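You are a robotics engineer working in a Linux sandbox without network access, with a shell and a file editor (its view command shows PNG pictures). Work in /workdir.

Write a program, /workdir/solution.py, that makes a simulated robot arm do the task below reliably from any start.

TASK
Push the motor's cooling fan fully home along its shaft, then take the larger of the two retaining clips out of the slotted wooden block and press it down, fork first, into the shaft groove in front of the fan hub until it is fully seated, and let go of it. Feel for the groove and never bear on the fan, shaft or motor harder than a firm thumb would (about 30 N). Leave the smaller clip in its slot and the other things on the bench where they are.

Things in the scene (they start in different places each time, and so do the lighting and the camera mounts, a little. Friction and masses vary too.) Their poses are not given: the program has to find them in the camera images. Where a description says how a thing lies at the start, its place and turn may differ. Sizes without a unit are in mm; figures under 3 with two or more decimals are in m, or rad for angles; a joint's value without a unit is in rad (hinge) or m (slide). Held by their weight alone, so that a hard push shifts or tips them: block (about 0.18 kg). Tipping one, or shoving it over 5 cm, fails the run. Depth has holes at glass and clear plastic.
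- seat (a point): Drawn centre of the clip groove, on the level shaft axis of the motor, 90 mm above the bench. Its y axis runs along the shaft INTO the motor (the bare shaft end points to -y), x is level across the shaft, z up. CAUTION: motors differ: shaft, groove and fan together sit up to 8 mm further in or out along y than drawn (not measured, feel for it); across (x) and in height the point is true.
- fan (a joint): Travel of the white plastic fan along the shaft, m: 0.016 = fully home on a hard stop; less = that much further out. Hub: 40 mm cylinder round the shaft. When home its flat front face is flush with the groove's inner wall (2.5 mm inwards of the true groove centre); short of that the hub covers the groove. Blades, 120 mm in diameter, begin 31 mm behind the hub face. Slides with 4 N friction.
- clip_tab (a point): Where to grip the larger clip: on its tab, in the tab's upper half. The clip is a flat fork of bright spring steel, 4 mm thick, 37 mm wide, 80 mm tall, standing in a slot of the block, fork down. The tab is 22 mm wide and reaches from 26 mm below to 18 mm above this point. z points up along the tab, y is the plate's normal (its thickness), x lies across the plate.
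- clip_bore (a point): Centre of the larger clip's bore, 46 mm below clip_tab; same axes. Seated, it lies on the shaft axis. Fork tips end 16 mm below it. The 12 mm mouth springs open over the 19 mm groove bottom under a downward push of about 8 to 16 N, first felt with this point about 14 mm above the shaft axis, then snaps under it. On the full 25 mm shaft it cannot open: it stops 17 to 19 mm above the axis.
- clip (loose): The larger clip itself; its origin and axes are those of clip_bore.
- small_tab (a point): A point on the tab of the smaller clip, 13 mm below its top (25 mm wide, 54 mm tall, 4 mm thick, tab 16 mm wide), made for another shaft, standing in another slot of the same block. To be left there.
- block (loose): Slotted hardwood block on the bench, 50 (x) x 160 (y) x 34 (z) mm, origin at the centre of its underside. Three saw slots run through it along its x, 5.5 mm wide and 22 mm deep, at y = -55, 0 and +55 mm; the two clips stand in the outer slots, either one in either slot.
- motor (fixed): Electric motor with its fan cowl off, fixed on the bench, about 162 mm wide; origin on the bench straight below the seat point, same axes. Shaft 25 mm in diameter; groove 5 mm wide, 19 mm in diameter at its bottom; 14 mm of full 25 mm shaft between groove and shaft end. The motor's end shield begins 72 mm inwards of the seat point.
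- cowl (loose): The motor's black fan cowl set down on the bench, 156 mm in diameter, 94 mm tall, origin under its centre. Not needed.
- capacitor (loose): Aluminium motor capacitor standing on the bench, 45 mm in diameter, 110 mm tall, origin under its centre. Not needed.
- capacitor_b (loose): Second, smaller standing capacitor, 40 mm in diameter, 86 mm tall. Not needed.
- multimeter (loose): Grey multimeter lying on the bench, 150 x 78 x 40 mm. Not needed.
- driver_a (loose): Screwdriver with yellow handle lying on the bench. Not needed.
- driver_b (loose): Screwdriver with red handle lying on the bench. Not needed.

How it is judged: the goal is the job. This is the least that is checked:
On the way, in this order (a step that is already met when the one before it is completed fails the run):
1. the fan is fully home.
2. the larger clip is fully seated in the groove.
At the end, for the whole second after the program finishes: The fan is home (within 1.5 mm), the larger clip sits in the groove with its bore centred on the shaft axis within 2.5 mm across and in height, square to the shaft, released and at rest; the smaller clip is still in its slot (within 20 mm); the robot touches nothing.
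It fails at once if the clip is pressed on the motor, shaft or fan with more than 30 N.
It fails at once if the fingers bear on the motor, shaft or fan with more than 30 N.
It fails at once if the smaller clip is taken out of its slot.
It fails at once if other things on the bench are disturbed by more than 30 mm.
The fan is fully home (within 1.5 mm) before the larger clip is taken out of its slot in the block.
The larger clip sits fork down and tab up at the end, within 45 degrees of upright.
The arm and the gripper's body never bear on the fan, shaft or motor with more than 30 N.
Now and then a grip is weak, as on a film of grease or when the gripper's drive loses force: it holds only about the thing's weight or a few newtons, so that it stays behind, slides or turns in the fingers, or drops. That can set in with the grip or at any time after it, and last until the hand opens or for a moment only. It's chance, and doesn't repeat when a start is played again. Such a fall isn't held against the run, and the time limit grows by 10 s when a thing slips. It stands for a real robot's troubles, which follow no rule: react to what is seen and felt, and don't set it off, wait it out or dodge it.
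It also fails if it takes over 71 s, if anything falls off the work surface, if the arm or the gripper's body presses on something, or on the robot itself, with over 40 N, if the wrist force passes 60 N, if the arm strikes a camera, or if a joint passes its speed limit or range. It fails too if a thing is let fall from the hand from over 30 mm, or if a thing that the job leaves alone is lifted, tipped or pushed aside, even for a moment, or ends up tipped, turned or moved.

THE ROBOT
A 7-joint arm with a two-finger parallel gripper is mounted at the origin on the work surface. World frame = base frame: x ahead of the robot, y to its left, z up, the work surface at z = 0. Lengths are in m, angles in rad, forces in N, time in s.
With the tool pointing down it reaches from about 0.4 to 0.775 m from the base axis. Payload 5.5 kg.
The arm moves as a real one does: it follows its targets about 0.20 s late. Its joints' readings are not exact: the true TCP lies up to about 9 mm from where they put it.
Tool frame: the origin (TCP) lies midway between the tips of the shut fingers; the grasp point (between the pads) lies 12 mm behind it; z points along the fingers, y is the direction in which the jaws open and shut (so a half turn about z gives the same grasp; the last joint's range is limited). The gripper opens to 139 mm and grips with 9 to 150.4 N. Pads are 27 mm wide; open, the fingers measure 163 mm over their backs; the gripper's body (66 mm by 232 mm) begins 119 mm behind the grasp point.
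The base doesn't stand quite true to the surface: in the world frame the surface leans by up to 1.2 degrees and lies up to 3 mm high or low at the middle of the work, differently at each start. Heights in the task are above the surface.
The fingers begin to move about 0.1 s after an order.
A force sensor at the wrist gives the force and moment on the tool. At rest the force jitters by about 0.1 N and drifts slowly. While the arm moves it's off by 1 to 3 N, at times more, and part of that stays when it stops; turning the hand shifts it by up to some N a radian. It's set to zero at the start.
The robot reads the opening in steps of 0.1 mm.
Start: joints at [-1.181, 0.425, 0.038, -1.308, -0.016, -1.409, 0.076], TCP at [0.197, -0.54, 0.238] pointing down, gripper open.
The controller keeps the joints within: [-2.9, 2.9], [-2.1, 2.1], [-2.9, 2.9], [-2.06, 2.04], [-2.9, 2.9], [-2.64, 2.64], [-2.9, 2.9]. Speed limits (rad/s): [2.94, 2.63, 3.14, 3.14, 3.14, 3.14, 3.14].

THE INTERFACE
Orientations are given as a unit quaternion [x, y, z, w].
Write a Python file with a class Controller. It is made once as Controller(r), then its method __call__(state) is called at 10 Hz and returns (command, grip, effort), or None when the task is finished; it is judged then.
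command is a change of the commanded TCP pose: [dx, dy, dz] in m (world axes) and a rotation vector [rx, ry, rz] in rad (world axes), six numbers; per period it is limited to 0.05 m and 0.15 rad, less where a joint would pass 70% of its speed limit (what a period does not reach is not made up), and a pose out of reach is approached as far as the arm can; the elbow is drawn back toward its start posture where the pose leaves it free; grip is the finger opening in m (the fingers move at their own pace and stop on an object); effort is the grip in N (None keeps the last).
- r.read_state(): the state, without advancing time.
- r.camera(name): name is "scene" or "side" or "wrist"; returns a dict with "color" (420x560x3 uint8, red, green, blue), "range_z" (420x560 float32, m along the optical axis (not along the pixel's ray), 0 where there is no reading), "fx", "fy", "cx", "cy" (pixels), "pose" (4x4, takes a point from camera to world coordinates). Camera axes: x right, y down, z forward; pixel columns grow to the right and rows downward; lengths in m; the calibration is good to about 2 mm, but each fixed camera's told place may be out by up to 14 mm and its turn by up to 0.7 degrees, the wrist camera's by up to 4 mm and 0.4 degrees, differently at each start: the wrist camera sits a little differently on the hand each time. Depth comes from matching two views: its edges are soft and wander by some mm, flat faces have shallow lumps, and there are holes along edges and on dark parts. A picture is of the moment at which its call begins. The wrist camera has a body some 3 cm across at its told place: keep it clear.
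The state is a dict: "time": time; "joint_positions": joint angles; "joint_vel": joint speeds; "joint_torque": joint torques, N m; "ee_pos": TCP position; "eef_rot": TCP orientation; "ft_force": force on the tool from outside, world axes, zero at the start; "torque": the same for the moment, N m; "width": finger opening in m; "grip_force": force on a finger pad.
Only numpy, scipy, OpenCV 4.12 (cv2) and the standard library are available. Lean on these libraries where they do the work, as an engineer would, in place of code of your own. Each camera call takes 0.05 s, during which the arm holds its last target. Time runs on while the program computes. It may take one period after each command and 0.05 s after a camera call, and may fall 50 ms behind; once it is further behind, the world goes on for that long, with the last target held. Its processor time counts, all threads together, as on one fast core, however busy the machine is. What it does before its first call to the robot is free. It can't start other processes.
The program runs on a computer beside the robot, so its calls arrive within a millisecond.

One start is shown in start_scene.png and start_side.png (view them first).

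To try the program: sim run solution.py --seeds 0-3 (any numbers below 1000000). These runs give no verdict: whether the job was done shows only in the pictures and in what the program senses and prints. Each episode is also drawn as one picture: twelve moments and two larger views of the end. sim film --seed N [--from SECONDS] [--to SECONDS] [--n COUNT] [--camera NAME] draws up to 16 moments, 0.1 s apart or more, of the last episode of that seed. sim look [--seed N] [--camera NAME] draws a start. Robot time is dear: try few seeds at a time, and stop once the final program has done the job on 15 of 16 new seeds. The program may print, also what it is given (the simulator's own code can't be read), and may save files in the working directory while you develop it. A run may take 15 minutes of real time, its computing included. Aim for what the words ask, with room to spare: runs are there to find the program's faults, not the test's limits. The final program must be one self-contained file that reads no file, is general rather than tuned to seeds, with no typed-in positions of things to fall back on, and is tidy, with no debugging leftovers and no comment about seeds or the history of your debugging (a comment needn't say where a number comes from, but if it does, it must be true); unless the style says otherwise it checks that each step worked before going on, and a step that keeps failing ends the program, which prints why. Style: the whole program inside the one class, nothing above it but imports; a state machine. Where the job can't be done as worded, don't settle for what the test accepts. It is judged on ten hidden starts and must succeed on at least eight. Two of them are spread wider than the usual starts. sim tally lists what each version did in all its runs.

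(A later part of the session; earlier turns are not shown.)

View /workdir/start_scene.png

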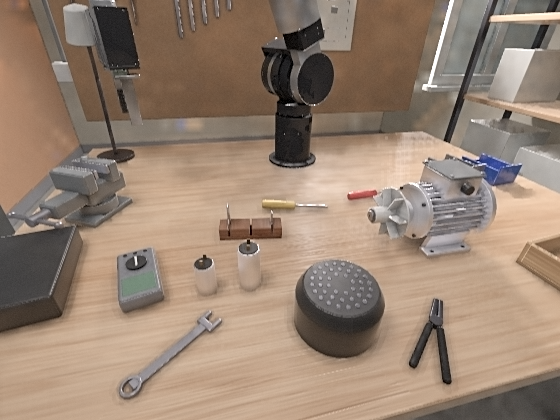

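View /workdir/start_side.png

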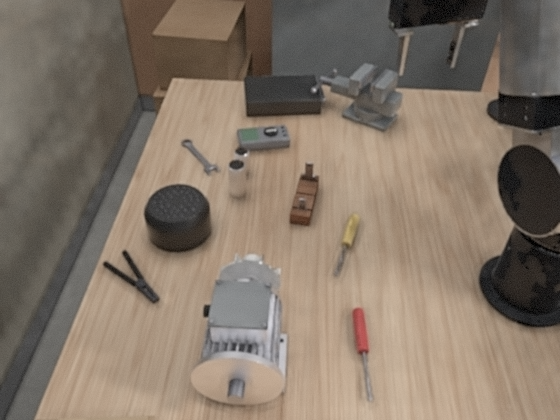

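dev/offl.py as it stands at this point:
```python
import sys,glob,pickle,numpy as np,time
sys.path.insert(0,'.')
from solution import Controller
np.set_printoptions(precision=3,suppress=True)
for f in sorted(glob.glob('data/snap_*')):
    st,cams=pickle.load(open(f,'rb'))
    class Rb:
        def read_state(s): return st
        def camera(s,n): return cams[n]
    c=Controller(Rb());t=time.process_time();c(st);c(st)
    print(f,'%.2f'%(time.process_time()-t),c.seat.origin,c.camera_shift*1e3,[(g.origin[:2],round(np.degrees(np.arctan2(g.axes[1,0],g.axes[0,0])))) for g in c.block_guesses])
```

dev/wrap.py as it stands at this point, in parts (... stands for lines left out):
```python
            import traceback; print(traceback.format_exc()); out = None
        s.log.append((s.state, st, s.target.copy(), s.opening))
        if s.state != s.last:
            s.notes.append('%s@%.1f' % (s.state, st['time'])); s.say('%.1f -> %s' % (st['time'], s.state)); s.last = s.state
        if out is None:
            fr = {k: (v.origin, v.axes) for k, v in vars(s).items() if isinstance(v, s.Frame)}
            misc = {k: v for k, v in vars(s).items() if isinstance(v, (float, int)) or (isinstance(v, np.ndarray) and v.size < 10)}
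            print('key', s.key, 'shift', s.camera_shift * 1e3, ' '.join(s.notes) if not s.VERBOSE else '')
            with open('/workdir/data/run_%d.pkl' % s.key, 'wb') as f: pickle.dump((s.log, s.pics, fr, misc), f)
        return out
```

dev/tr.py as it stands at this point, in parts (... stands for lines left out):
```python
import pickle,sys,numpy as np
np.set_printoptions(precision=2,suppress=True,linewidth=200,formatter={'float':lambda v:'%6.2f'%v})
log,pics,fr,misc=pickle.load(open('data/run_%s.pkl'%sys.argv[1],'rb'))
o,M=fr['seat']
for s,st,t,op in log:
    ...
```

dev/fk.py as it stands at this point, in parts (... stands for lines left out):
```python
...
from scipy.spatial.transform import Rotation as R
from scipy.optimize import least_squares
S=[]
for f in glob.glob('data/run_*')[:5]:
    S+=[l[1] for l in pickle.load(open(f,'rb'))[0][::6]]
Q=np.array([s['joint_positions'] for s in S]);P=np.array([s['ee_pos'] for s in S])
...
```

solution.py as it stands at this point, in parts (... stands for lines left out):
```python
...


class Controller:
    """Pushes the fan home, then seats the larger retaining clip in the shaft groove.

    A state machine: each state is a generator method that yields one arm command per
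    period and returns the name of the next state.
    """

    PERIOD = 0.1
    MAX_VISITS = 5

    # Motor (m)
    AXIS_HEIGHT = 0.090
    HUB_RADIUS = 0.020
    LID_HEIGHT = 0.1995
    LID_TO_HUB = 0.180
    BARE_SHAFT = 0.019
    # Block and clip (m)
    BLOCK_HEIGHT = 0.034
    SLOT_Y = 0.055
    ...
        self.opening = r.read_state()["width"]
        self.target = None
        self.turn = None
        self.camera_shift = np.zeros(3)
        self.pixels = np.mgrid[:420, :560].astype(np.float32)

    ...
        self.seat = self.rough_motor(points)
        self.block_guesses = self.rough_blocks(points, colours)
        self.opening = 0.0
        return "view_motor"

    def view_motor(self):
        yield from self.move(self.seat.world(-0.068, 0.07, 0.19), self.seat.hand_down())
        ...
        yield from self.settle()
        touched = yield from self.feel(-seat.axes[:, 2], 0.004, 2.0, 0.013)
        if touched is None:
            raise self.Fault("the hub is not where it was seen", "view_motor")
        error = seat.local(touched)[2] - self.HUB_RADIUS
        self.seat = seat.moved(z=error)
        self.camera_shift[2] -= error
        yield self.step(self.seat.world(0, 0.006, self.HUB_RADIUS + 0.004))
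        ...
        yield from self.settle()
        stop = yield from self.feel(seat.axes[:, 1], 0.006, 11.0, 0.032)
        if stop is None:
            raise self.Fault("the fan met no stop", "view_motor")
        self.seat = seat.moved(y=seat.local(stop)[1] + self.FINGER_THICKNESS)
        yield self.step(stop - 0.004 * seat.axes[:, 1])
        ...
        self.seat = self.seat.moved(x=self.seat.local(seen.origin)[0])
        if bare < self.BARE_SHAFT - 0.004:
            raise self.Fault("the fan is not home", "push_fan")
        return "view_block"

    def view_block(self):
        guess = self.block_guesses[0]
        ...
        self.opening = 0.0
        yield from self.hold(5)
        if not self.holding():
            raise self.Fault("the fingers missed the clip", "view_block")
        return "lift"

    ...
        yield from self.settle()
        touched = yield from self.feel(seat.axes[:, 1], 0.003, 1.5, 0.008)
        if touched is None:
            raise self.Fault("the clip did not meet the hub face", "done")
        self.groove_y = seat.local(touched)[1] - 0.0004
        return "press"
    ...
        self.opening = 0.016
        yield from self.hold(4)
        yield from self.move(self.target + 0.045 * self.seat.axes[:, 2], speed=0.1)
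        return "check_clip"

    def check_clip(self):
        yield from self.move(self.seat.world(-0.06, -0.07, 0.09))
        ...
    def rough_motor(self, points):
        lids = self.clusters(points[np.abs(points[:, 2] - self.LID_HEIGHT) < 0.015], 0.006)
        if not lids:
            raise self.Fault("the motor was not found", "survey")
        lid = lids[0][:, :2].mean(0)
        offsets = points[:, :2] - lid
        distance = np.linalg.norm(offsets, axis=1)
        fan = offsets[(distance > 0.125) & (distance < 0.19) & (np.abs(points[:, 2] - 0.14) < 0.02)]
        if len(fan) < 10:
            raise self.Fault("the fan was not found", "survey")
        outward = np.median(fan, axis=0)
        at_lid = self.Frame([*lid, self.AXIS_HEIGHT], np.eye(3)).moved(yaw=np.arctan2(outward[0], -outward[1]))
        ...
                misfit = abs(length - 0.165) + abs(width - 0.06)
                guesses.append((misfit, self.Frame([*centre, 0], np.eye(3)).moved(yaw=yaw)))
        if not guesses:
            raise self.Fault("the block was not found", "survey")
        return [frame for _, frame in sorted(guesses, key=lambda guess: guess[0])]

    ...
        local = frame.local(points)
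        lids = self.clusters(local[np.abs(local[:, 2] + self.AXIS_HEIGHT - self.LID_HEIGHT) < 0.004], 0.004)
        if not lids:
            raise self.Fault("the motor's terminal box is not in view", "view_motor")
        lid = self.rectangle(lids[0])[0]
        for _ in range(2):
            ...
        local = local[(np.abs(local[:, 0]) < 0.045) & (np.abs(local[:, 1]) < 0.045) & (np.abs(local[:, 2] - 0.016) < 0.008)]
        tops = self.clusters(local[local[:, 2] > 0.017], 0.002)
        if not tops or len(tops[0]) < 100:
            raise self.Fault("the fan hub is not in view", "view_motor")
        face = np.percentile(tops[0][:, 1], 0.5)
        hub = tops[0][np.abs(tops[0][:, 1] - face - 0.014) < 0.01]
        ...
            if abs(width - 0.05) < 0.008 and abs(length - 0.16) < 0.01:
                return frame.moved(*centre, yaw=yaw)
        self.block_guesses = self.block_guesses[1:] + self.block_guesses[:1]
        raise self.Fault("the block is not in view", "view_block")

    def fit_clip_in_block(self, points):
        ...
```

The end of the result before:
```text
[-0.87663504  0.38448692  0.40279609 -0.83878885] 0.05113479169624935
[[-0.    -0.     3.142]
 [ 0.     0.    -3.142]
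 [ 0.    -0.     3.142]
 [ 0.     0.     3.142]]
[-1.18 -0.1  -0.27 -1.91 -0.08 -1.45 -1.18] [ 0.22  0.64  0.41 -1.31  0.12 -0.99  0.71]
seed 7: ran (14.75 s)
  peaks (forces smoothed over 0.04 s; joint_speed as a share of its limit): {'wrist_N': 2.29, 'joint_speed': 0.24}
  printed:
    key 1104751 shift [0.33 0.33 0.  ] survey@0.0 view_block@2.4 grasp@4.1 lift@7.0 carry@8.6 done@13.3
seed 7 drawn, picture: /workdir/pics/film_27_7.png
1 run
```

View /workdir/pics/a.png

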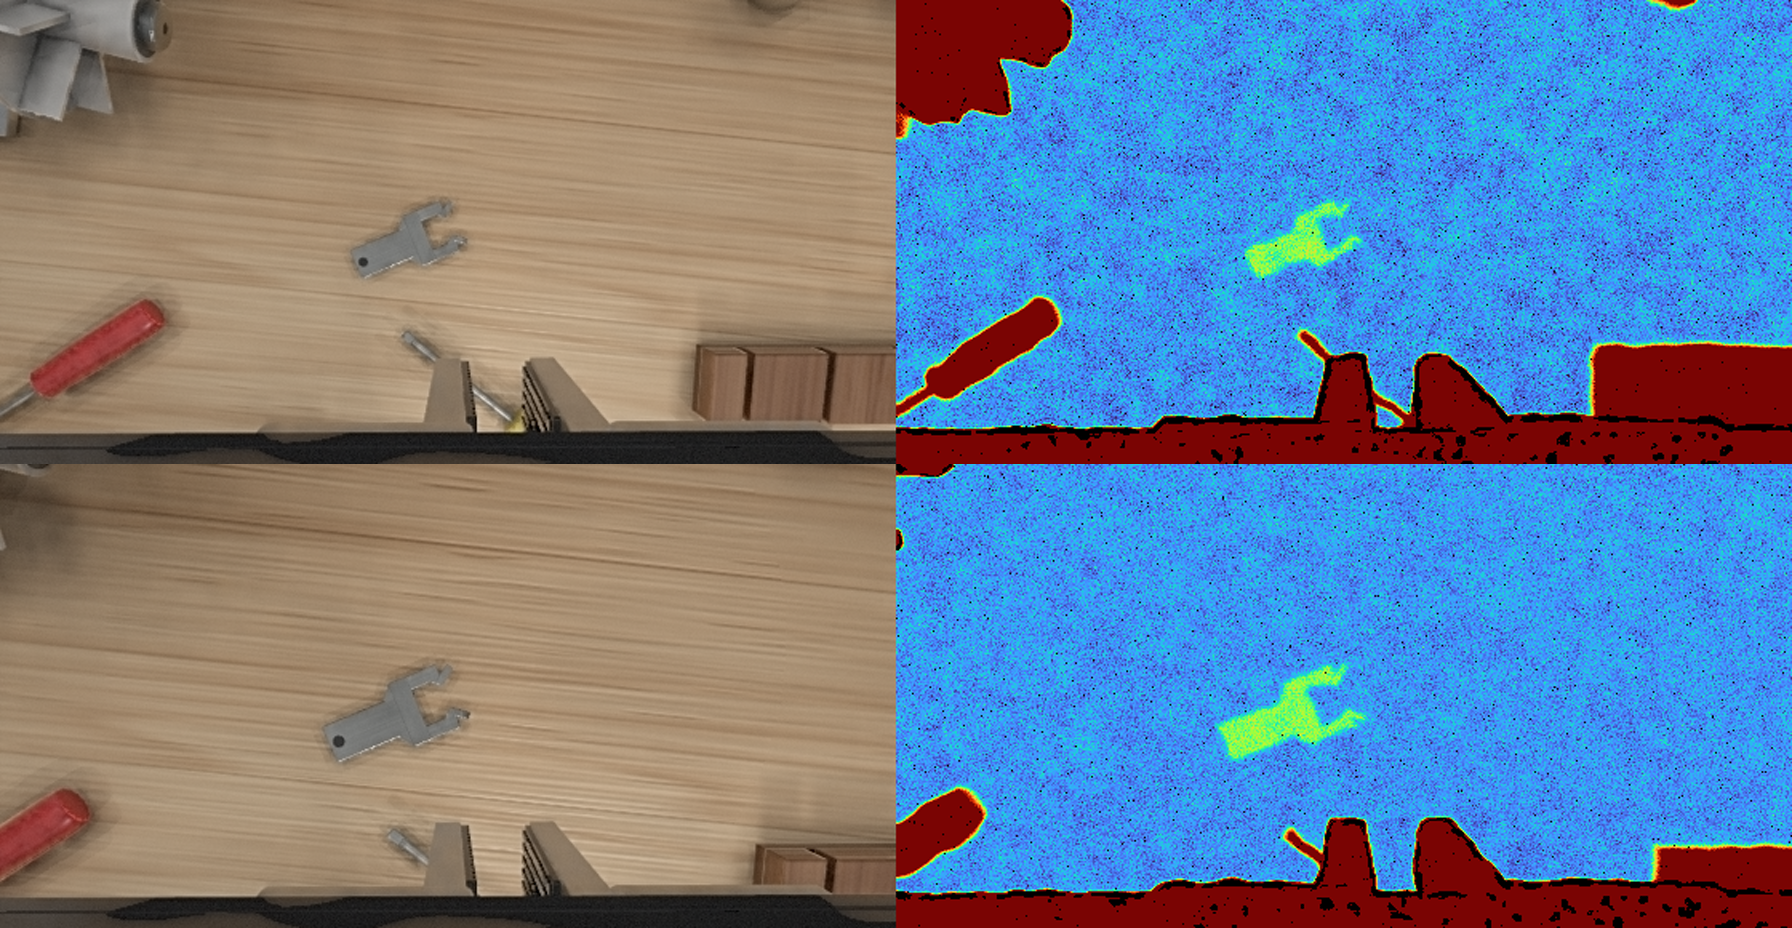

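```bash
cd /workdir; cp solution.py dev/v1_solution.py; cat > solution.py <<'E'
import cv2
import numpy as np
from scipy import ndimage
from scipy.optimize import least_squares
from scipy.spatial import cKDTree
from scipy.spatial.transform import Rotation


class Controller:
    """Pushes the fan home, then seats the larger retaining clip in the shaft groove.

    A state machine. Each state is a generator method that yields one arm command per
    period and returns the name of the next state, or raises a Fault naming the state to
    try instead. A state entered too often ends the program.

    survey > view_motor > view_hub > touch_hub > push_fan > check_fan > view_block > grasp
    > lift > carry > find_shaft > find_face > press > release > check_clip > done

    Recovery: regrip (the clip slides in the fingers), retake (it stands unseated on the
    shaft), recover (it is lost, or the hand was stopped), search > pick_up > stand_up (it fell).

    Frames: the seat frame lies on the shaft axis in the fan hub's front face, y into the
    motor, z up. A clip frame lies in the clip's bore, y across the plate, z along the tab.
    Lengths are in m, forces in N, angles in rad.
    """

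    PERIOD = 0.1
    MAX_VISITS = 4

    # Motor
    AXIS_HEIGHT = 0.090
    HUB_RADIUS = 0.020
    LID_HEIGHT = 0.1995  # top of the terminal box
    LID_TO_HUB = 0.180
    BARE_SHAFT = 0.019  # in front of the hub when the fan is home

    # Block and clip
    BLOCK_HEIGHT = 0.034
    SLOT_Y = 0.055
    BORE_IN_SLOT = 0.028  # above the bench
    CLIP_THICKNESS = 0.004
    CLIP_HALF_WIDTH = 0.0185
    TAB_WIDTH = 0.022
    CLIP_TOP = 0.064  # above the bore
    CLIP_SHOULDER = 0.020  # above the bore
    FORK_LENGTH = 0.016  # below the bore
    ON_SHAFT = 0.018  # bore above the axis with the fork resting on the full shaft
    ON_GROOVE = 0.0145  # the same, resting on the groove bottom

    # Hand and arm
    FINGER_HALF_WIDTH = 0.0133
    FINGER_THICKNESS = 0.0125
    TIPS_TO_BORE = 0.034  # with the tab gripped by its faces
    EFFORT = 70.0
    TIPS_TO_WRIST = 0.38
    SHOULDER = np.array([0.0, 0.0, 0.34])
    WRIST_REACH = (0.41, 0.77)  # from the shoulder

    class Fault(Exception):
        """A step did not work; the machine goes on from the state named in retry."""

        def __init__(self, why, retry):
            super().__init__(why)
            self.retry = retry

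    class Frame:
        """An origin and three axes (the matrix's columns)."""

        def __init__(self, origin, axes=np.eye(3)):
            self.origin, self.axes = np.array(origin, float), np.array(axes, float)

        def local(self, points):
            return (points - self.origin) @ self.axes

        def world(self, *xyz):
            return self.origin + self.axes @ xyz

        def moved(self, x=0.0, y=0.0, z=0.0, turn=0.0, about="z"):
            return type(self)(self.world(x, y, z), self.axes @ Rotation.from_euler(about, turn).as_matrix())

        def __matmul__(self, inner):
            return type(self)(self.world(*inner.origin), self.axes @ inner.axes)

        def hand_at(self, x, y, z):
            """The hand pointing down this frame's z axis, its jaws opening along y."""
            return type(self)(self.world(x, y, z), self.axes * [1, -1, -1])

    def __init__(self, r):
        self.robot = r
        self.now = r.read_state()
        self.state, self.steps = "survey", None
        self.visits, self.trouble = {}, "no fault was recorded"
        self.target = self.hand()  # commanded hand pose
        self.opening = self.now["width"]
        self.camera_shift = np.zeros(3)  # wrist camera's mounting error, hand axes
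        self.force_zero = np.zeros(3)
        self.fan_home = False
        self.grip = None  # hand pose in the clip's frame while the clip is held
        self.grip_as_taken, self.grip_width = None, self.CLIP_THICKNESS
        self.seat = self.block = self.clip = None
        self.block_guesses, self.obstacles = [], np.zeros((0, 3))
        self.groove_y = None  # where the clip's mid-plane must be, seat frame
        self.last_held = None  # where the clip was last in the hand

    def __call__(self, state):
        self.now = state
        while self.state != "done":
            if self.steps is None:
                self.visits[self.state] = self.visits.get(self.state, 0) + 1
                if self.visits[self.state] > self.MAX_VISITS:
                    print(f"Giving up at '{self.state}': {self.trouble}.")
                    return None
                self.steps = getattr(self, self.state)()
            try:
                self.watch_grip()
                return next(self.steps), self.opening, self.EFFORT
            except StopIteration as finished:
                self.state = finished.value
            except self.Fault as fault:
                print(f"{state['time']:.1f} s, {self.state}: {fault}.")
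                self.state, self.trouble = fault.retry, str(fault)
            self.steps = None
        return None

    def watch_grip(self):
        if self.grip is None:
            return
        if self.now["width"] < self.grip_width - 0.002:
            self.grip = None
            raise self.Fault("the clip has left the fingers", "recover")
        self.last_held = np.array(self.now["ee_pos"])

    # ------------------------------------------------------------ states: the fan

    def survey(self):
        """Calibrate the wrist camera and place motor and block roughly with the fixed cameras."""
        yield from self.hold(1)
        self.calibrate_camera()
        points, colours = self.bench_cloud()
        self.obstacles = points[points[:, 2] > 0.05][::2]
        self.seat = self.rough_motor(points)
        self.block_guesses = self.rough_blocks(points, colours)
        return "view_motor"

    def view_motor(self):
        """Find the shaft's direction from above."""
        self.opening = 0.0
        yield from self.travel(self.seat.hand_at(-0.068, 0.07, 0.19))
        yield from self.settle()
        self.seat = self.fit_motor(self.wrist_cloud(2))
        return "view_hub"

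    def view_hub(self):
        yield from self.move(self.seat.hand_at(-0.05, -0.015, 0.07))
        yield from self.settle()
        self.seat, _ = self.fit_hub(self.wrist_cloud(2), self.seat)
        return "touch_hub"

    def touch_hub(self):
        """Feel the top of the hub: this fixes the shaft's height and the camera's depth error."""
        seat = self.seat
        yield from self.move(seat.hand_at(0, 0.004, 0.045))
        yield from self.move(seat.hand_at(0, 0.004, self.HUB_RADIUS + 0.007), speed=0.06)
        yield from self.settle()
        touched = yield from self.feel(-seat.axes[:, 2], speed=0.004, force=2.0, reach=0.015)
        if touched is None:
            raise self.Fault("the hub is not where it was seen", "view_motor")
        error = seat.local(touched)[2] - self.HUB_RADIUS
        self.seat = seat.moved(z=error)
        self.camera_shift[2] -= error
        yield self.step(self.seat.hand_at(0, 0.004, self.HUB_RADIUS + 0.004))
        return "push_fan"

    def push_fan(self):
        """Push the hub face, just above the shaft, with the back of a finger until it stops."""
        seat, start = self.seat, -self.FINGER_THICKNESS - 0.005
        yield from self.move(seat.hand_at(0, start, self.HUB_RADIUS + 0.005))
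        yield from self.move(seat.hand_at(0, start, self.HUB_RADIUS - 0.0047), speed=0.03, limit=6.0)
        yield from self.settle()
        stop = yield from self.feel(seat.axes[:, 1], speed=0.006, force=11.0, reach=0.032)
        if stop is None:
            raise self.Fault("the fan met no stop", "view_motor")
        self.seat = seat.moved(y=seat.local(stop)[1] + self.FINGER_THICKNESS)
        yield self.step(self.Frame(stop - 0.004 * seat.axes[:, 1], self.target.axes))
        yield from self.hold(2)
        return "check_fan"

    def check_fan(self):
        yield from self.move(self.seat.hand_at(0, -0.02, 0.035))
        yield from self.move(self.seat.hand_at(-0.04, -0.02, 0.045))
        yield from self.settle()
        seen, bare = self.fit_hub(self.wrist_cloud(3), self.seat)
        self.seat = self.seat.moved(x=self.seat.local(seen.origin)[0])
        if bare < self.BARE_SHAFT - 0.004:
            raise self.Fault("the fan stopped short of home", "view_hub")
        self.fan_home = True
        return "view_block"

    # ----------------------------------------------------------- states: the clip

    def view_block(self):
        guess = self.block or self.block_guesses[0]
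        self.opening = 0.03
        yield from self.look_from(guess.hand_at(-0.06, 0, 0.15))
        points = self.wrist_cloud(3)
        self.block = self.fit_block(points, guess)
        self.clip = self.clip_in_block(points)
        if self.clip is None:
            raise self.Fault("the larger clip is not in its slot", "view_block" if self.last_held is None else "search")
        return "grasp"

    def grasp(self):
        yield from self.travel(self.clip.hand_at(0, 0, self.CLIP_TOP + 0.02))
        yield from self.move(self.clip @ self.face_grip(), speed=0.1, limit=8.0)
        yield from self.settle()
        yield from self.take(self.face_grip(), self.CLIP_THICKNESS)
        return "lift"

    def lift(self):
        yield from self.move(self.clip.moved(z=0.035) @ self.grip, speed=0.07, limit=8.0)
        return "carry"

    def carry(self):
        """Bring the clip over the bare shaft and see how it now sits in the fingers."""
        yield from self.travel(self.holding_at(0, -0.009, 0.047), hanging=0.05)
        yield from self.settle()
        if self.grip_width == self.CLIP_THICKNESS:
            self.grip = self.clip_in_hand()
        return "find_shaft"

    def find_shaft(self):
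        """Lower the fork onto the full shaft, letting it centre itself, and note its true place."""
        x, y, z = 0.0, -0.009, self.ON_SHAFT + 0.009
        yield from self.move(self.holding_at(x, y, z), speed=0.05, limit=6.0)
        yield from self.settle()
        yield from self.zero_force()
        while True:
            sideways, _, load = self.contact_force()
            if load > 1.2 and abs(sideways) < 0.5 * load + 0.5 or load > 6.0:
                break
            if self.bore()[2] < self.ON_SHAFT - 0.009:
                raise self.Fault("the clip gives way on the shaft", "regrip")
            x += np.clip(1.5e-4 * sideways, -4e-4, 4e-4) if abs(sideways) > 0.6 else 0.0
            z -= 0.0004 if load < 1.2 else 0.0001
            yield self.step(self.holding_at(x, y, z))
        x, _, z = self.bore()
        self.grip = self.Frame(self.grip.origin + [x, 0, z - self.ON_SHAFT], self.grip.axes)
        yield self.step(self.holding_at(0, y, self.ON_SHAFT + 0.003))
        yield from self.hold(3)
        return "find_face"

    def find_face(self):
        """Feel for the hub face with the clip: the groove lies right in front of it."""
        touched = yield from self.feel(self.seat.axes[:, 1], speed=0.004, force=1.5, reach=0.014)
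        if touched is None:
            raise self.Fault("the clip did not meet the hub face", "carry")
        gaps = (0.0004, 0.0001, 0.0007, 0.0)
        self.groove_y = self.bore()[1] - gaps[self.visits["find_face"] - 1]
        yield self.step(self.holding_at(0, self.groove_y, self.ON_SHAFT + 0.003))
        yield from self.hold(2)
        return "press"

    def press(self):
        """Press down until the fork has snapped under the groove bottom and the bore bears on it."""
        x, y, z = self.seat.local(self.target.origin) - self.grip.origin
        floor = self.HUB_RADIUS + 0.003 - self.grip.origin[2]
        peak, snapped = 0.0, False
        while True:
            sideways, _, load = self.contact_force()
            _, along, height = self.bore()
            peak = max(peak, load)
            if not snapped and peak > 6.0 and load < 0.3:
                snapped, floor = True, max(floor, height - 0.011)
            if snapped and load > 5.0 or height < floor:
                break
            if peak < 5.0 and height < self.ON_GROOVE - 0.004:
                raise self.Fault("the clip slides in the fingers", "regrip")
            if load > 19.0 or load > 8.0 and height > self.ON_SHAFT - 0.0015 or abs(sideways) > 14.0:
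                yield self.step(self.holding_at(x, y, height + 0.004))
                raise self.Fault("the clip does not enter the groove", "carry")
            x += 6e-5 * (sideways - np.clip(sideways, -1.5, 1.5))
            if peak < 1.0:
                y += 0.15 * (self.groove_y - along)
            slow = load > 4.0 or snapped and abs(height) < 0.002
            z -= 0.0001 if load > 14.0 or abs(sideways) > 6.0 else 0.0002 if slow else 0.00035
            yield self.step(self.holding_at(x, y, z))
        yield from self.unload()
        return "release"

    def release(self):
        yield from self.let_go()
        yield from self.move(self.target.moved(z=-0.045), speed=0.1, limit=8.0)
        return "check_clip"

    def check_clip(self):
        """Look at the released clip: seated, it reaches no further from the axis than its tab's top."""
        self.opening = 0.024
        yield from self.look_from(self.seat.hand_at(-0.06, -0.05, 0.1))
        self.clip = self.clip_on_shaft(self.wrist_cloud(2))
        if self.clip is None:
            raise self.Fault("the clip is not on the shaft", "search")
        x, _, z = self.seat.local(self.clip.origin)
        if np.hypot(x, z) > 0.004:
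            raise self.Fault("the clip is not fully seated", "retake")
        lean = np.degrees(np.arccos(min(1.0, self.clip.axes[:, 2] @ self.seat.axes[:, 2])))
        print(f"The fan is home and the clip is seated, {lean:.0f} degrees from upright.")
        return "done"

    # ----------------------------------------------------------- states: recovery

    def regrip(self):
        """Take a fresh hold of the clip while its fork rests on the shaft or in the groove."""
        x, y, _ = self.bore()
        in_groove = self.groove_y is not None and abs(y - self.groove_y) < 0.0015
        clip = self.seat.moved(x, y, self.ON_GROOVE if in_groove else self.ON_SHAFT)
        yield from self.let_go()
        yield from self.move(clip @ self.grip_as_taken, speed=0.05, limit=8.0)
        yield from self.settle()
        yield from self.zero_force()
        yield from self.take(self.grip_as_taken, self.grip_width)
        return "press" if in_groove else "carry"

    def retake(self):
        """Grip the clip that stands unseated on the shaft, and start its fitting again."""
        yield from self.travel(self.clip.hand_at(0, 0, self.CLIP_TOP + 0.02))
        yield from self.move(self.clip @ self.face_grip(), speed=0.06, limit=6.0)
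        yield from self.settle()
        yield from self.take(self.face_grip(), self.CLIP_THICKNESS)
        return "lift"

    def recover(self):
        """Draw back, then carry on from wherever the clip now is."""
        yield from self.settle()
        if self.grip is None and self.fan_home:
            self.opening = max(self.now["width"], self.grip_width) + 0.012
            yield from self.hold(2)
        yield from self.move(self.Frame(self.target.origin + [0, 0, 0.04], self.target.axes), speed=0.1)
        if not self.fan_home:
            return "view_motor"
        if self.grip is not None:
            return "carry"
        if self.last_held is None or np.linalg.norm(self.block.local(self.last_held)[:2]) < 0.09:
            return "view_block"
        return "check_clip" if np.linalg.norm(self.seat.local(self.last_held)[:2]) < 0.03 else "search"

    def search(self):
        """Look for the fallen clip, first right below where it was last held, then around."""
        self.opening = 0.04
        x, y, _ = self.seat.local(self.last_held)
        dx, dy = ((0, 0), (-0.12, 0), (0.12, 0), (0, -0.12))[self.visits["search"] - 1]
        spot = self.seat.moved(x + dx, min(y + dy, -0.06), -self.AXIS_HEIGHT)
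        yield from self.look_from(spot.hand_at(-0.06, 0, 0.2))
        points = self.wrist_cloud(2)
        self.clip = self.clip_lying(points, self.on_bench(points, spot))
        if self.clip is None:
            raise self.Fault("the fallen clip is not in view", "search")
        self.grip_as_taken = self.edge_grip(points)
        if self.grip_as_taken is None:
            raise self.Fault("the fallen clip lies where the hand cannot take it", "search")
        return "pick_up"

    def pick_up(self):
        """Set the fingertips down on either side of the lying tab and grip it by its edges."""
        clip, grip = self.clip, self.grip_as_taken
        yield from self.travel(clip.moved(y=-0.05) @ grip, hanging=0.04)
        yield from self.settle()
        yield from self.move(clip.moved(y=-0.005) @ grip, speed=0.08, limit=8.0)
        yield from self.settle()
        touched = yield from self.feel(clip.axes[:, 1], speed=0.004, force=2.0, reach=0.009)
        if touched is not None:
            yield self.step(self.Frame(touched - 0.0004 * clip.axes[:, 1], self.target.axes))
        yield from self.hold(4)
        yield from self.take(self.Frame(clip.local(self.now["ee_pos"]) * [0, 1, 1], grip.axes), self.TAB_WIDTH)
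        return "stand_up"

    def stand_up(self):
        """Lift the clip clear, point its tab at the motor, then swing it fork down."""
        upright = self.seat.moved(0, -0.06, 0.11)
        yield from self.travel(upright.moved(z=0.03, turn=-np.pi / 2, about="x") @ self.grip, hanging=0.04)
        yield from self.move(upright @ self.grip)
        yield from self.settle()
        return "carry"

    # ------------------------------------------------------------------ gripping

    def face_grip(self):
        return self.Frame([0, 0, 0]).hand_at(0, 0, self.TIPS_TO_BORE)

    def edge_grip(self, points):
        """A slanted grip on the lying tab's edges with which the hand fits both here and at the shaft."""
        x, _, z = self.clip.local(points).T
        others = (np.abs(x) > self.CLIP_HALF_WIDTH + 0.003) | (np.abs(z - 0.024) > 0.044)
        points = points[others & (self.clip.local(points)[:, 1] < -0.004)][::3]
        outward = self.clip.origin * [1, 1, 0]
        for slant in np.radians([30, 20, 40, 12, 50]):
            along, across = np.array([0, np.cos(slant), -np.sin(slant)]), np.array([0, np.sin(slant), np.cos(slant)])
            tips = np.array([0, self.CLIP_THICKNESS / 2, 0.052]) - self.FINGER_HALF_WIDTH * across
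            across *= np.copysign(1, self.clip.axes @ across @ outward)
            grip = self.Frame(tips, np.c_[across, np.cross(along, across), along])
            here, there = self.clip @ grip, self.seat @ grip
            if self.in_reach(here) and self.in_reach(there) and self.fits(here, points, 0.003):
                if self.fits(here, self.obstacles, 0.01, fingers=False) and self.fits(there, self.obstacles, 0.01, fingers=False):
                    return grip
        return None

    def in_reach(self, hand):
        distance = np.linalg.norm(hand.world(0, 0, -self.TIPS_TO_WRIST) - self.SHOULDER)
        return self.WRIST_REACH[0] < distance < self.WRIST_REACH[1]

    @staticmethod
    def fits(hand, points, margin, fingers=True):
        """Whether the hand, with its camera, can come down to this pose without meeting the points."""
        boxes = [((0, 0, -0.26), (0.036, 0.116, 0.14)), ((0.068, -0.019, -0.24), (0.025, 0.025, 0.025))]
        if fingers:
            boxes.append(((0, 0, -0.06), (0.0135, 0.033, 0.06)))
        for rise in (0.0, 0.02, 0.04, 0.07):
            local = hand.local(points - [0, 0, rise])
            if any(np.all(np.abs(local - centre) < np.add(half, margin), axis=1).sum() > 4 for centre, half in boxes):
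                return False
        return True

    def take(self, grip, width):
        """Close the fingers and check that they hold something of the given width, firmly."""
        self.opening = 0.0
        yield from self.hold(5)
        if abs(self.now["width"] - width) > 0.0018:
            raise self.Fault("the fingers missed the clip", "recover")
        self.grip, self.grip_as_taken, self.grip_width = grip, grip, width

    def let_go(self):
        self.grip, self.opening = None, self.grip_width + 0.012
        yield from self.hold(4)

    def holding_at(self, x, y, z):
        """The hand pose that holds the clip upright with its bore at this place in the seat frame."""
        return self.seat.moved(x, y, z) @ self.grip

    def bore(self):
        """Where the held clip's bore is in the seat frame."""
        return self.seat.local(self.now["ee_pos"]) - self.grip.origin

    # -------------------------------------------------------------------- motion

    def hand(self):
        state = self.robot.read_state()
        return self.Frame(state["ee_pos"], Rotation.from_quat(state["eef_rot"]).as_matrix())

    @staticmethod
    def turn_between(start, goal):
        return Rotation.from_matrix(goal.axes @ start.axes.T).as_rotvec()

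    def step(self, goal):
        command = np.r_[goal.origin - self.target.origin, self.turn_between(self.target, goal)]
        self.target = goal
        return command

    @staticmethod
    def hold(periods):
        for _ in range(periods):
            yield np.zeros(6)

    def move(self, goal, speed=0.35, limit=20.0, spin=None):
        """Go smoothly along a straight line; stop if the force changes by more than the limit."""
        start, force = self.target, self.now["ft_force"]
        spin = self.turn_between(start, goal) if spin is None else spin
        shift = goal.origin - start.origin
        length = np.linalg.norm(shift)
        seconds = max(1.5 * length / speed, 1.3 * np.linalg.norm(spin), np.sqrt(4 * length))
        count = int(np.ceil(seconds / self.PERIOD - 0.2))
        for t in np.linspace(0, 1, count + 1)[1:]:
            s = t * t * (3 - 2 * t)
            yield self.step(self.Frame(start.origin + s * shift, Rotation.from_rotvec(s * spin).as_matrix() @ start.axes))
            push = self.now["ft_force"] - force
            if np.linalg.norm(push) > limit:
                yield self.step(self.Frame(self.now["ee_pos"] + 0.003 * push / np.linalg.norm(push), self.target.axes))
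                raise self.Fault("the hand met something unexpected", "recover")

    def clearance(self, start, end):
        """The lowest safe fingertip height along a straight path."""
        distance = cKDTree(np.linspace(start[:2], end[:2], 40)).query(self.obstacles[:, :2])[0]
        return self.obstacles[distance < 0.045, 2].max(initial=0.08) + 0.025

    def travel(self, goal, hanging=0.0):
        """Go up, across and down, over everything seen on the bench."""
        start = self.target
        spin = self.turn_between(start, goal)
        swing = self.wrist_turn(goal) - self.wrist_turn(start)
        if abs(swing) > 2.0 and spin[2] * swing < 0:  # the short way round would pass the last joint's limit
            spin *= 1 - 2 * np.pi / np.linalg.norm(spin)
        height = max(start.origin[2], goal.origin[2])
        if np.linalg.norm((goal.origin - start.origin)[:2]) > 0.015 or np.linalg.norm(spin) > 0.2:
            height = max(height, self.clearance(start.origin, goal.origin) + hanging)
        yield from self.move(self.Frame([*start.origin[:2], height], start.axes))
        yield from self.move(self.Frame([*goal.origin[:2], height], goal.axes), spin=spin)
        yield from self.move(goal, speed=0.2)

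    @staticmethod
    def wrist_turn(hand):
        """How far the hand is turned about the vertical from pointing its x axis away from the base."""
        return np.angle(complex(*hand.axes[:2, 0]) / complex(*hand.origin[:2]))

    def look_from(self, pose):
        height = max(pose.origin[2], self.clearance(pose.origin, pose.origin))
        yield from self.travel(self.Frame([*pose.origin[:2], height], pose.axes))
        yield from self.settle()

    def settle(self):
        """Wait for the arm to stop. If it could not follow, go on from where it really is."""
        yield from self.hold(3)
        for _ in range(10):
            before = self.now["ee_pos"]
            yield from self.hold(1)
            if np.linalg.norm(self.now["ee_pos"] - before) < 0.0002:
                break
        hand = self.hand()
        if np.linalg.norm(hand.origin - self.target.origin) > 0.003 or np.linalg.norm(self.turn_between(hand, self.target)) > 0.015:
            self.target = hand

    def zero_force(self):
        readings = [self.now["ft_force"]]
        for _ in range(2):
            yield from self.hold(1)
            readings.append(self.now["ft_force"])
        self.force_zero = np.mean(readings, axis=0)

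    def contact_force(self):
        return (self.now["ft_force"] - self.force_zero) @ self.seat.axes

    def feel(self, direction, speed, force, reach):
        """Creep along a direction until resisted; return the hand's position then, or None."""
        yield from self.zero_force()
        for _ in range(int(reach / (speed * self.PERIOD))):
            yield self.step(self.Frame(self.target.origin + direction * speed * self.PERIOD, self.target.axes))
            if (self.force_zero - self.now["ft_force"]) @ direction > force:
                return np.array(self.now["ee_pos"])
        return None

    def unload(self):
        """Ease off until the clip no longer bears on the shaft."""
        x, y, z = self.bore()
        for rise in np.arange(0.0002, 0.006, 0.0002):
            yield self.step(self.holding_at(x, y, z + rise))
            if self.contact_force()[2] < 3.0:
                return

    # -------------------------------------------------------- pictures and clouds

    def picture(self, name):
        """World points, colours and depths of every pixel of one camera."""
        view = self.robot.camera(name)
        depth = view["range_z"]
        rows, columns = np.indices(depth.shape, np.float32)
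        points = np.dstack([(columns - view["cx"]) / view["fx"] * depth, (rows - view["cy"]) / view["fy"] * depth, depth])
        return cv2.transform(points.astype(np.float32), view["pose"][:3]), view["color"], depth

    def wrist_cloud(self, pictures):
        """World points from several wrist pictures, without the gripper's body."""
        shift = self.hand().axes @ self.camera_shift
        views = [self.picture("wrist") for _ in range(pictures)]
        return np.vstack([points[depth > 0.15] for points, _, depth in views]) + shift

    def bench_cloud(self):
        """The work area as the fixed cameras see it, with z as height above the bench."""
        clouds, colours = [], []
        for name in ("scene", "side"):
            points, colour, depth = self.picture(name)
            radius = np.hypot(points[..., 0], points[..., 1])
            keep = (depth > 0) & (cv2.morphologyEx(depth, cv2.MORPH_GRADIENT, np.ones((3, 3))) < 0.03)
            keep &= (radius > 0.25) & (radius < 1.05) & (points[..., 0] > 0.1) & (np.abs(points[..., 2] - 0.09) < 0.14)
            points = points[keep].astype(float)
            plane = self.bench_plane(points)
            points[:, 2] -= points[:, :2] @ plane[:2] + plane[2]
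            clouds.append(points)
            colours.append(colour[keep])
        cloud = np.vstack(clouds)
        low = cloud[:, 2] < self.LID_HEIGHT + 0.015
        return cloud[low], np.vstack(colours)[low].astype(float)

    def calibrate_camera(self):
        """Find the wrist camera's sideways mounting error from where it sees the open fingers."""
        self.camera_shift = np.zeros(3)
        points = self.hand().local(self.wrist_cloud(2))
        points = points[(np.abs(points[:, 2] + 0.031) < 0.019) & (np.abs(points[:, 0]) < 0.03)]
        sides, pads = [], []
        for sign in (-1, 1):
            finger = points[np.abs(sign * points[:, 1] - self.now["width"] / 2 - 0.005) < 0.02]
            if len(finger) < 100:
                raise self.Fault("the wrist camera does not see the fingers", "survey")
            sides.append(np.percentile(finger[:, 0], 85))
            pads.append(np.median(finger[np.abs(finger[:, 0] - sides[-1] + 0.011) < 0.005, 1]))
        self.camera_shift[:2] = self.FINGER_HALF_WIDTH - np.mean(sides), -np.mean(pads)

    @staticmethod
    def fit_plane(points, tolerances):
        """Coefficients (a, b, c) of z = ax + by + c, dropping outliers in ever narrower bands."""
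        design = np.c_[points[:, :2], np.ones(len(points))]
        plane = np.linalg.lstsq(design, points[:, 2], rcond=None)[0]
        for tolerance in tolerances:
            near = np.abs(design @ plane - points[:, 2]) < tolerance
            plane = np.linalg.lstsq(design[near], points[near, 2], rcond=None)[0]
        return plane

    def bench_plane(self, points):
        points = points[:: max(1, len(points) // 12000)]
        return self.fit_plane(points[np.abs(points[:, 2]) < 0.045], (0.02, 0.01, 0.006, 0.003, 0.003))

    def on_plane(self, plane, frame, height=0.0):
        """The frame set square on a plane, at a height above it."""
        up = np.r_[-plane[:2], 1.0]
        up /= np.linalg.norm(up)
        y = np.cross(up, frame.axes[:, 0])
        y /= np.linalg.norm(y)
        above = (frame.origin[2] - plane @ np.r_[frame.origin[:2], 1.0]) * up[2]
        return self.Frame(frame.origin + (height - above) * up, np.c_[np.cross(y, up), y, up])

    def on_bench(self, points, frame, height=0.0):
        return self.on_plane(self.bench_plane(points), frame, height)

    @staticmethod
    def clusters(points, cell):
        """Groups of points that touch when seen from above, largest first."""
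        if not len(points):
            return []
        index = tuple(((points[:, :2] - points[:, :2].min(0)) / cell).astype(int).T)
        grid = np.zeros([i.max() + 1 for i in index], bool)
        grid[index] = True
        labels, count = ndimage.label(ndimage.binary_dilation(grid), np.ones((3, 3)))
        return sorted((points[labels[index] == k + 1] for k in range(count)), key=len, reverse=True)

    @staticmethod
    def rectangle(points):
        """Centre, width, length and turn of the enclosing rectangle; its length lies along y."""
        centre, (width, length), angle = cv2.minAreaRect(points[:, :2].astype(np.float32))
        if width > length:
            width, length, angle = length, width, angle + 90
        return np.array(centre), width, length, np.radians((angle + 90) % 180 - 90)

    # ------------------------------------------------------------- finding things

    def rough_motor(self, points):
        """The terminal box is the highest flat thing about; the fan lies a known way from it."""
        lids = self.clusters(points[np.abs(points[:, 2] - self.LID_HEIGHT) < 0.015], 0.006)
        if not lids:
            raise self.Fault("the motor was not found", "survey")
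        lid = lids[0][:, :2].mean(0)
        offsets = points[:, :2] - lid
        distance = np.linalg.norm(offsets, axis=1)
        fan = offsets[(distance > 0.125) & (distance < 0.19) & (np.abs(points[:, 2] - 0.14) < 0.02)]
        if len(fan) < 10:
            raise self.Fault("the fan was not found", "survey")
        outward = np.median(fan, axis=0)
        at_lid = self.Frame([*lid, self.AXIS_HEIGHT]).moved(turn=np.arctan2(outward[0], -outward[1]))
        return at_lid.moved(y=-self.LID_TO_HUB)

    def rough_blocks(self, points, colours):
        """Low brown things, the most block-shaped first."""
        cells = tuple(((points[:, :2] - points[:, :2].min(0)) / 0.005).astype(int).T)
        tallest = np.zeros([i.max() + 1 for i in cells])
        np.maximum.at(tallest, cells, points[:, 2])
        low = ndimage.maximum_filter(tallest, 3)[cells] < 0.05
        brown = colours[:, 0] - colours[:, 2] > 0.22 * colours[:, 0]
        guesses = []
        for cluster in self.clusters(points[low & brown & (points[:, 2] > 0.025)], 0.006):
            centre, width, length, turn = self.rectangle(cluster)
            if len(cluster) > 100 and np.linalg.norm(centre) < 0.82:
                misfit = abs(length - 0.165) + abs(width - 0.06)
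                guesses.append((misfit, self.Frame([*centre, 0]).moved(turn=turn)))
        if not guesses:
            raise self.Fault("the block was not found", "survey")
        return [frame for _, frame in sorted(guesses, key=lambda guess: guess[0])]

    def fit_motor(self, points):
        """The seat frame, its y axis running from the hub to the middle of the terminal box."""
        frame = self.on_bench(points, self.seat, self.AXIS_HEIGHT)
        local = frame.local(points)
        lids = self.clusters(local[np.abs(local[:, 2] + self.AXIS_HEIGHT - self.LID_HEIGHT) < 0.004], 0.004)
        if not lids:
            raise self.Fault("the motor's terminal box is not in view", "view_motor")
        lid = frame.world(*self.rectangle(lids[0])[0], 0)
        for _ in range(2):
            frame, _ = self.fit_hub(points, frame)
            x, y, _ = frame.local(lid)
            frame = frame.moved(turn=np.arctan2(-x, y))
        return frame

    def fit_hub(self, points, guess):
        """The seat frame fitted to the hub, and the length of bare shaft in front of it."""
        frame = self.on_bench(points, guess, self.AXIS_HEIGHT)
        local = frame.local(points[np.abs(points[:, 2] - frame.origin[2]) < 0.04])
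        local = local[np.all(np.abs(local - [0, 0, 0.016]) < [0.045, 0.045, 0.008], axis=1)]
        tops = self.clusters(local[local[:, 2] > self.HUB_RADIUS - 0.003], 0.002)
        if not tops or len(tops[0]) < 100:
            raise self.Fault("the fan hub is not in view", "view_motor")
        face = np.percentile(tops[0][:, 1], 0.5)
        x = np.median(tops[0][np.abs(tops[0][:, 1] - face - 0.014) < 0.01, 0])
        hub = local[(np.abs(local[:, 1] - face - 0.014) < 0.01) & (np.abs(local[:, 0] - x) < 0.016)]
        fit = least_squares(lambda c: np.hypot(hub[:, 0] - c[0], hub[:, 2] - c[1]) - self.HUB_RADIUS,
                            [x, 0.0], loss="soft_l1", f_scale=0.0005, x_scale=0.001)
        if abs(fit.x[1]) > 0.003:
            raise self.Fault("what was taken for the hub is not at the shaft's height", "view_motor")
        ridge = local[(np.abs(local[:, 0] - fit.x[0]) < 0.005) & (local[:, 1] > face - 0.026)]
        return frame.moved(fit.x[0], face), face - np.percentile(ridge[:, 1], 0.5)

    def fit_block(self, points, guess):
        frame = self.on_bench(points, guess)
        local = frame.local(points)
        top = local[(np.abs(local[:, 2] - self.BLOCK_HEIGHT) < 0.003) & (np.hypot(local[:, 0], local[:, 1]) < 0.14)]
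        for cluster in self.clusters(top, 0.004)[:3]:
            centre, width, length, turn = self.rectangle(cluster)
            if abs(width - 0.05) < 0.008 and abs(length - 0.16) < 0.01:
                return frame.moved(*centre, turn=turn)
        if self.block is not None:  # the fallen clip can hide its outline
            return self.block
        self.block_guesses = self.block_guesses[1:] + self.block_guesses[:1]
        raise self.Fault("the block is not in view", "view_block")

    def clip_in_block(self, points):
        """The larger clip, which alone reaches this high above an outer slot, or None."""
        local = self.block.local(points)
        top = self.BORE_IN_SLOT + self.CLIP_TOP
        local = local[(np.abs(local[:, 0]) < 0.035) & (np.abs(local[:, 2] - top + 0.006) < 0.011)]
        tabs = {y: local[np.abs(local[:, 1] - y) < 0.012] for y in (-self.SLOT_Y, self.SLOT_Y)}
        y = max(tabs, key=lambda slot: len(tabs[slot]))
        if len(tabs[y]) < 40:
            return None
        return self.block.moved(np.percentile(tabs[y][:, 0], [5, 95]).mean(), y, self.BORE_IN_SLOT)

    def clip_in_hand(self):
        """The face grip corrected by where the fork's shoulder and outer edge show below the fingertips."""
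        points = self.hand().local(self.wrist_cloud(2))
        points = points[np.all(np.abs(points - [0.02, 0, 0.028]) < [0.025, 0.004, 0.025], axis=1)]
        beyond = points[points[:, 0] > self.FINGER_HALF_WIDTH]
        if len(beyond) < 30:  # turned behind the fingers: allow for the most that it may have slid
            return self.Frame([0, 0, 0]).hand_at(0.006, 0, self.TIPS_TO_BORE + 0.012)
        shoulder = np.percentile(beyond[:, 2], 10)
        slid = max(0.0, shoulder + self.CLIP_SHOULDER - self.TIPS_TO_BORE)
        edge = points[points[:, 2] > shoulder + 0.01, 0]
        aside = np.percentile(edge, 95) - self.CLIP_HALF_WIDTH if len(edge) > 10 else 0.0
        return self.Frame([0, 0, 0]).hand_at(-aside if abs(aside) > 0.002 else 0.0, 0, self.TIPS_TO_BORE + slid)

    def clip_on_shaft(self, points):
        """The clip standing astride the shaft, from the reach and lean of its tab, or None."""
        local = self.seat.local(points)
        local = local[np.all(np.abs(local - [0, -0.009, 0.06]) < [0.055, 0.019, 0.03], axis=1)]
        local = local[np.hypot(local[:, 0], local[:, 2]) > 0.045]
        tabs = self.clusters(local, 0.003)
        if not tabs or len(tabs[0]) < 60:
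            return None
        x, y, z = tabs[0].T
        lean = np.percentile(np.arctan2(x, z), [5, 95]).mean()
        along = x * np.sin(lean) + z * np.cos(lean)
        top = np.percentile(along, 99)
        frame = self.seat.moved(y=np.median(y[along > top - 0.005]), turn=lean, about="y")
        return frame.moved(z=top - self.CLIP_TOP) if top > self.CLIP_TOP - 0.006 else None

    def outline(self, x, y):
        """Whether points of the clip's plane lie on the steel; y runs from the bore along the tab."""
        tab = (np.abs(x) < self.TAB_WIDTH / 2) & (y > self.CLIP_SHOULDER) & (y < self.CLIP_TOP)
        fork = (np.abs(x) < self.CLIP_HALF_WIDTH) & (y <= self.CLIP_SHOULDER) & (y > -self.FORK_LENGTH)
        return tab | fork & ((np.abs(x) > 0.0095) | (y > 0.0095))

    def match_outline(self, frame, local, raised, reach, turns):
        """The place and turn in a frame's plane where the clip's outline best fits the raised points."""
        cell, half = 0.002, 36
        count = int(reach / cell) + half
        bins = [(np.arange(-count, count + 2) - 0.5) * cell] * 2
        seen = np.histogram2d(local[:, 0], local[:, 1], bins)[0]
        image = (np.histogram2d(local[raised, 0], local[raised, 1], bins)[0] / np.maximum(seen, 1)).astype(np.float32)
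        x, y = np.mgrid[-half : half + 1, -half : half + 1] * cell
        best = (-1.0, frame)
        for turn in turns:
            steel = self.outline(x * np.cos(turn) + y * np.sin(turn), y * np.cos(turn) - x * np.sin(turn))
            rim = ndimage.binary_dilation(steel, iterations=3) & ~steel
            scores = cv2.matchTemplate(image, (steel / steel.sum() - rim / rim.sum()).astype(np.float32), cv2.TM_CCORR)
            _, score, _, (column, row) = cv2.minMaxLoc(scores)
            if score > best[0]:
                best = (score, frame.moved((row + half - count) * cell, (column + half - count) * cell, turn=turn))
        return best

    def clip_lying(self, points, bench):
        """The clip lying on the bench or against the block, its y axis pointing down, or None."""
        local = bench.local(points)
        near = np.all(np.abs(local) < [0.24, 0.24, 0.075], axis=1)
        points, local = points[near], local[near]
        over_block = np.all(np.abs(self.block.local(points)[:, :2]) < [0.027, 0.082], axis=1)
        raised = local[:, 2] > 0.002 + self.BLOCK_HEIGHT * over_block
        _, plate = self.match_outline(bench, local, raised, 0.16, np.radians(np.arange(0, 360, 6)))
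        x, y, _ = plate.local(points).T
        face = points[raised & self.outline(x - 0.002, y) & self.outline(x + 0.002, y) & (y < self.CLIP_TOP - 0.003)]
        if len(face) < 200:
            return None
        fitted = self.on_plane(self.fit_plane(face, (0.006, 0.003, 0.002)), plate)
        level = fitted.axes[:, 2] @ bench.axes[:, 2] > np.cos(np.radians(2.5))
        plate = plate.moved(z=np.median(plate.local(face)[:, 2])) if level else fitted
        local = plate.local(points)
        score, plate = self.match_outline(plate, local, np.abs(local[:, 2]) < 0.002, 0.016, np.radians(np.arange(-12, 13, 1.5)))
        if score < 0.5:
            return None
        return plate.moved(z=-self.CLIP_THICKNESS / 2, turn=-np.pi / 2, about="x")
E
cat > dev/wrap.py <<'E'


import pickle, time as _time
_Base = Controller
class Controller(_Base):
    VERBOSE = __VERBOSE__
    def __init__(s, r):
        class Rob:
            def read_state(_): return r.read_state()
            def camera(_, n):
                st = r.read_state(); c = r.camera(n); s.pics.append((s.state, n, st, c))
                if n == 'scene' and s.key is None: s.key = int(c['pose'][0, 3] * 1e6)
                return c
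        s.pics = []; s.log = []; s.key = None; s.last = None; s.notes = []
        super().__init__(Rob())
    def fit_hub(s, p, g):
        f, b = super().fit_hub(p, g); s.say('hub', np.round(g.local(f.origin) * 1e3, 2), 'bare %.1f' % (b * 1e3))
        if s.state == 'check_fan': s.notes.append('[bare %.1f]' % (b * 1e3))
        return f, b
    def clip_in_hand(s):
        g = super().clip_in_hand(); s.notes.append('[hand %s]' % (g.origin * 1e3)); s.say('in hand', g.origin * 1e3); return g
    def clip_on_shaft(s, p):
        g = super().clip_on_shaft(p)
        if g: s.notes.append('[on shaft %s]' % (s.seat.local(g.origin) * 1e3)); s.say('on shaft', s.seat.local(g.origin) * 1e3)
        return g
    def match_outline(s, *a):
        o = super().match_outline(*a); s.say('match', o[0], o[1].origin * 1e3, o[1].axes[:, 1], o[1].axes[:, 2]); return o
    def say(s, *a):
        if s.VERBOSE: print('   ', *a)
    def __call__(s, st):
        np.set_printoptions(precision=2, suppress=True, linewidth=200)
        try: out = super().__call__(st)
        except Exception:
            import traceback; print(traceback.format_exc()); out = None
        s.log.append((s.state, st, s.target.origin.copy(), None if s.grip is None else s.grip.origin.copy()))
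        if s.state != s.last:
            s.notes.append('%s@%.1f' % (s.state, st['time'])); s.say('%.1f -> %s' % (st['time'], s.state), '' if s.grip is None else s.grip.origin * 1e3); s.last = s.state
        if out is None:
            fr = {k: (v.origin, v.axes) for k, v in vars(s).items() if isinstance(v, s.Frame)}
            misc = {k: v for k, v in vars(s).items() if isinstance(v, (float, int)) or (isinstance(v, np.ndarray))}
            print('key', s.key, 'shift', s.camera_shift * 1e3, ' '.join(s.notes) if not s.VERBOSE else '')
            with open('/workdir/data/run_%d.pkl' % s.key, 'wb') as f: pickle.dump((s.log, s.pics, fr, misc), f)
        return out
E
cat > dev/offl2.py <<'E'
import sys,glob,pickle,numpy as np,time
sys.path.insert(0,'.')
from solution import Controller
np.set_printoptions(precision=2,suppress=True)
def load(key):
    log,pics,fr,misc=pickle.load(open('data/run_%s.pkl'%key,'rb'))
    class Rb:
        q=[]
        def read_state(s): return s.q[0][2] if s.q else log[0][1]
        def camera(s,n): return s.q.pop(0)[3]
    r=Rb();c=Controller(r)
    for k,v in fr.items(): setattr(c,k,c.Frame(*v))
    for k,v in misc.items():
        if k in('camera_shift','obstacles','last_held'): setattr(c,k,v)
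    return c,r,pics,log
if __name__=='__main__':
  for f in sorted(glob.glob('data/run_*')):
    key=f[9:-4];c,r,pics,log=load(key)
    if key=='1104751':
        r.q=pics[-4:-2];st=r.q[0][2];P=c.wrist_cloud(2);t=time.process_time()
        c.clip=c.clip_lying(P,c.on_bench(P,c.Frame(st['ee_pos']*[1,1,0]+[.06,0,0])));print(time.process_time()-t,c.clip.origin*1e3,c.clip.axes)
        g=c.edge_grip(P);print(time.process_time()-t,g.origin*1e3,g.axes);continue
    r.q=[p for p in pics if p[0]=='carry'];print(key,c.clip_in_hand().origin*1e3,end=' ')
    r.q=[p for p in pics if p[0]=='check_clip']
    if r.q:
        g=c.clip_on_shaft(c.wrist_cloud(2));print(c.seat.local(g.origin)*1e3,c.seat.axes.T@g.axes[:,2],end='')
    print()
E
python3 dev/offl2.py; python3 dev/offl.py | head -3
```

```text
0.4127701399999999 [447.8  -37.29   3.18] [[ 0.88  0.   -0.48]
 [ 0.48  0.02  0.88]
 [ 0.01 -1.    0.01]]
data/snap_1104751.pkl 0.31 [0.548 0.135 0.09 ] [0.35  0.332 0.   ] [(array([ 0.375, -0.306]), 4)]
data/snap_1106467.pkl 0.36 [ 0.464 -0.104  0.09 ] [ 3.369 -2.172  0.   ] [(array([ 0.457, -0.212]), 21), (array([0.371, 0.18 ]), 6)]
data/snap_1116950.pkl 0.33 [0.547 0.051 0.09 ] [ 2.319 -1.769  0.   ] [(array([ 0.479, -0.153]), 49)]
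Traceback (most recent call last):
  File "/workdir/dev/offl2.py", line 22, in <module>
    g=c.edge_grip(P);print(time.process_time()-t,g.origin*1e3,g.axes);continue
                                                 ^^^^^^^^
AttributeError: 'NoneType' object has no attribute 'origin'
```

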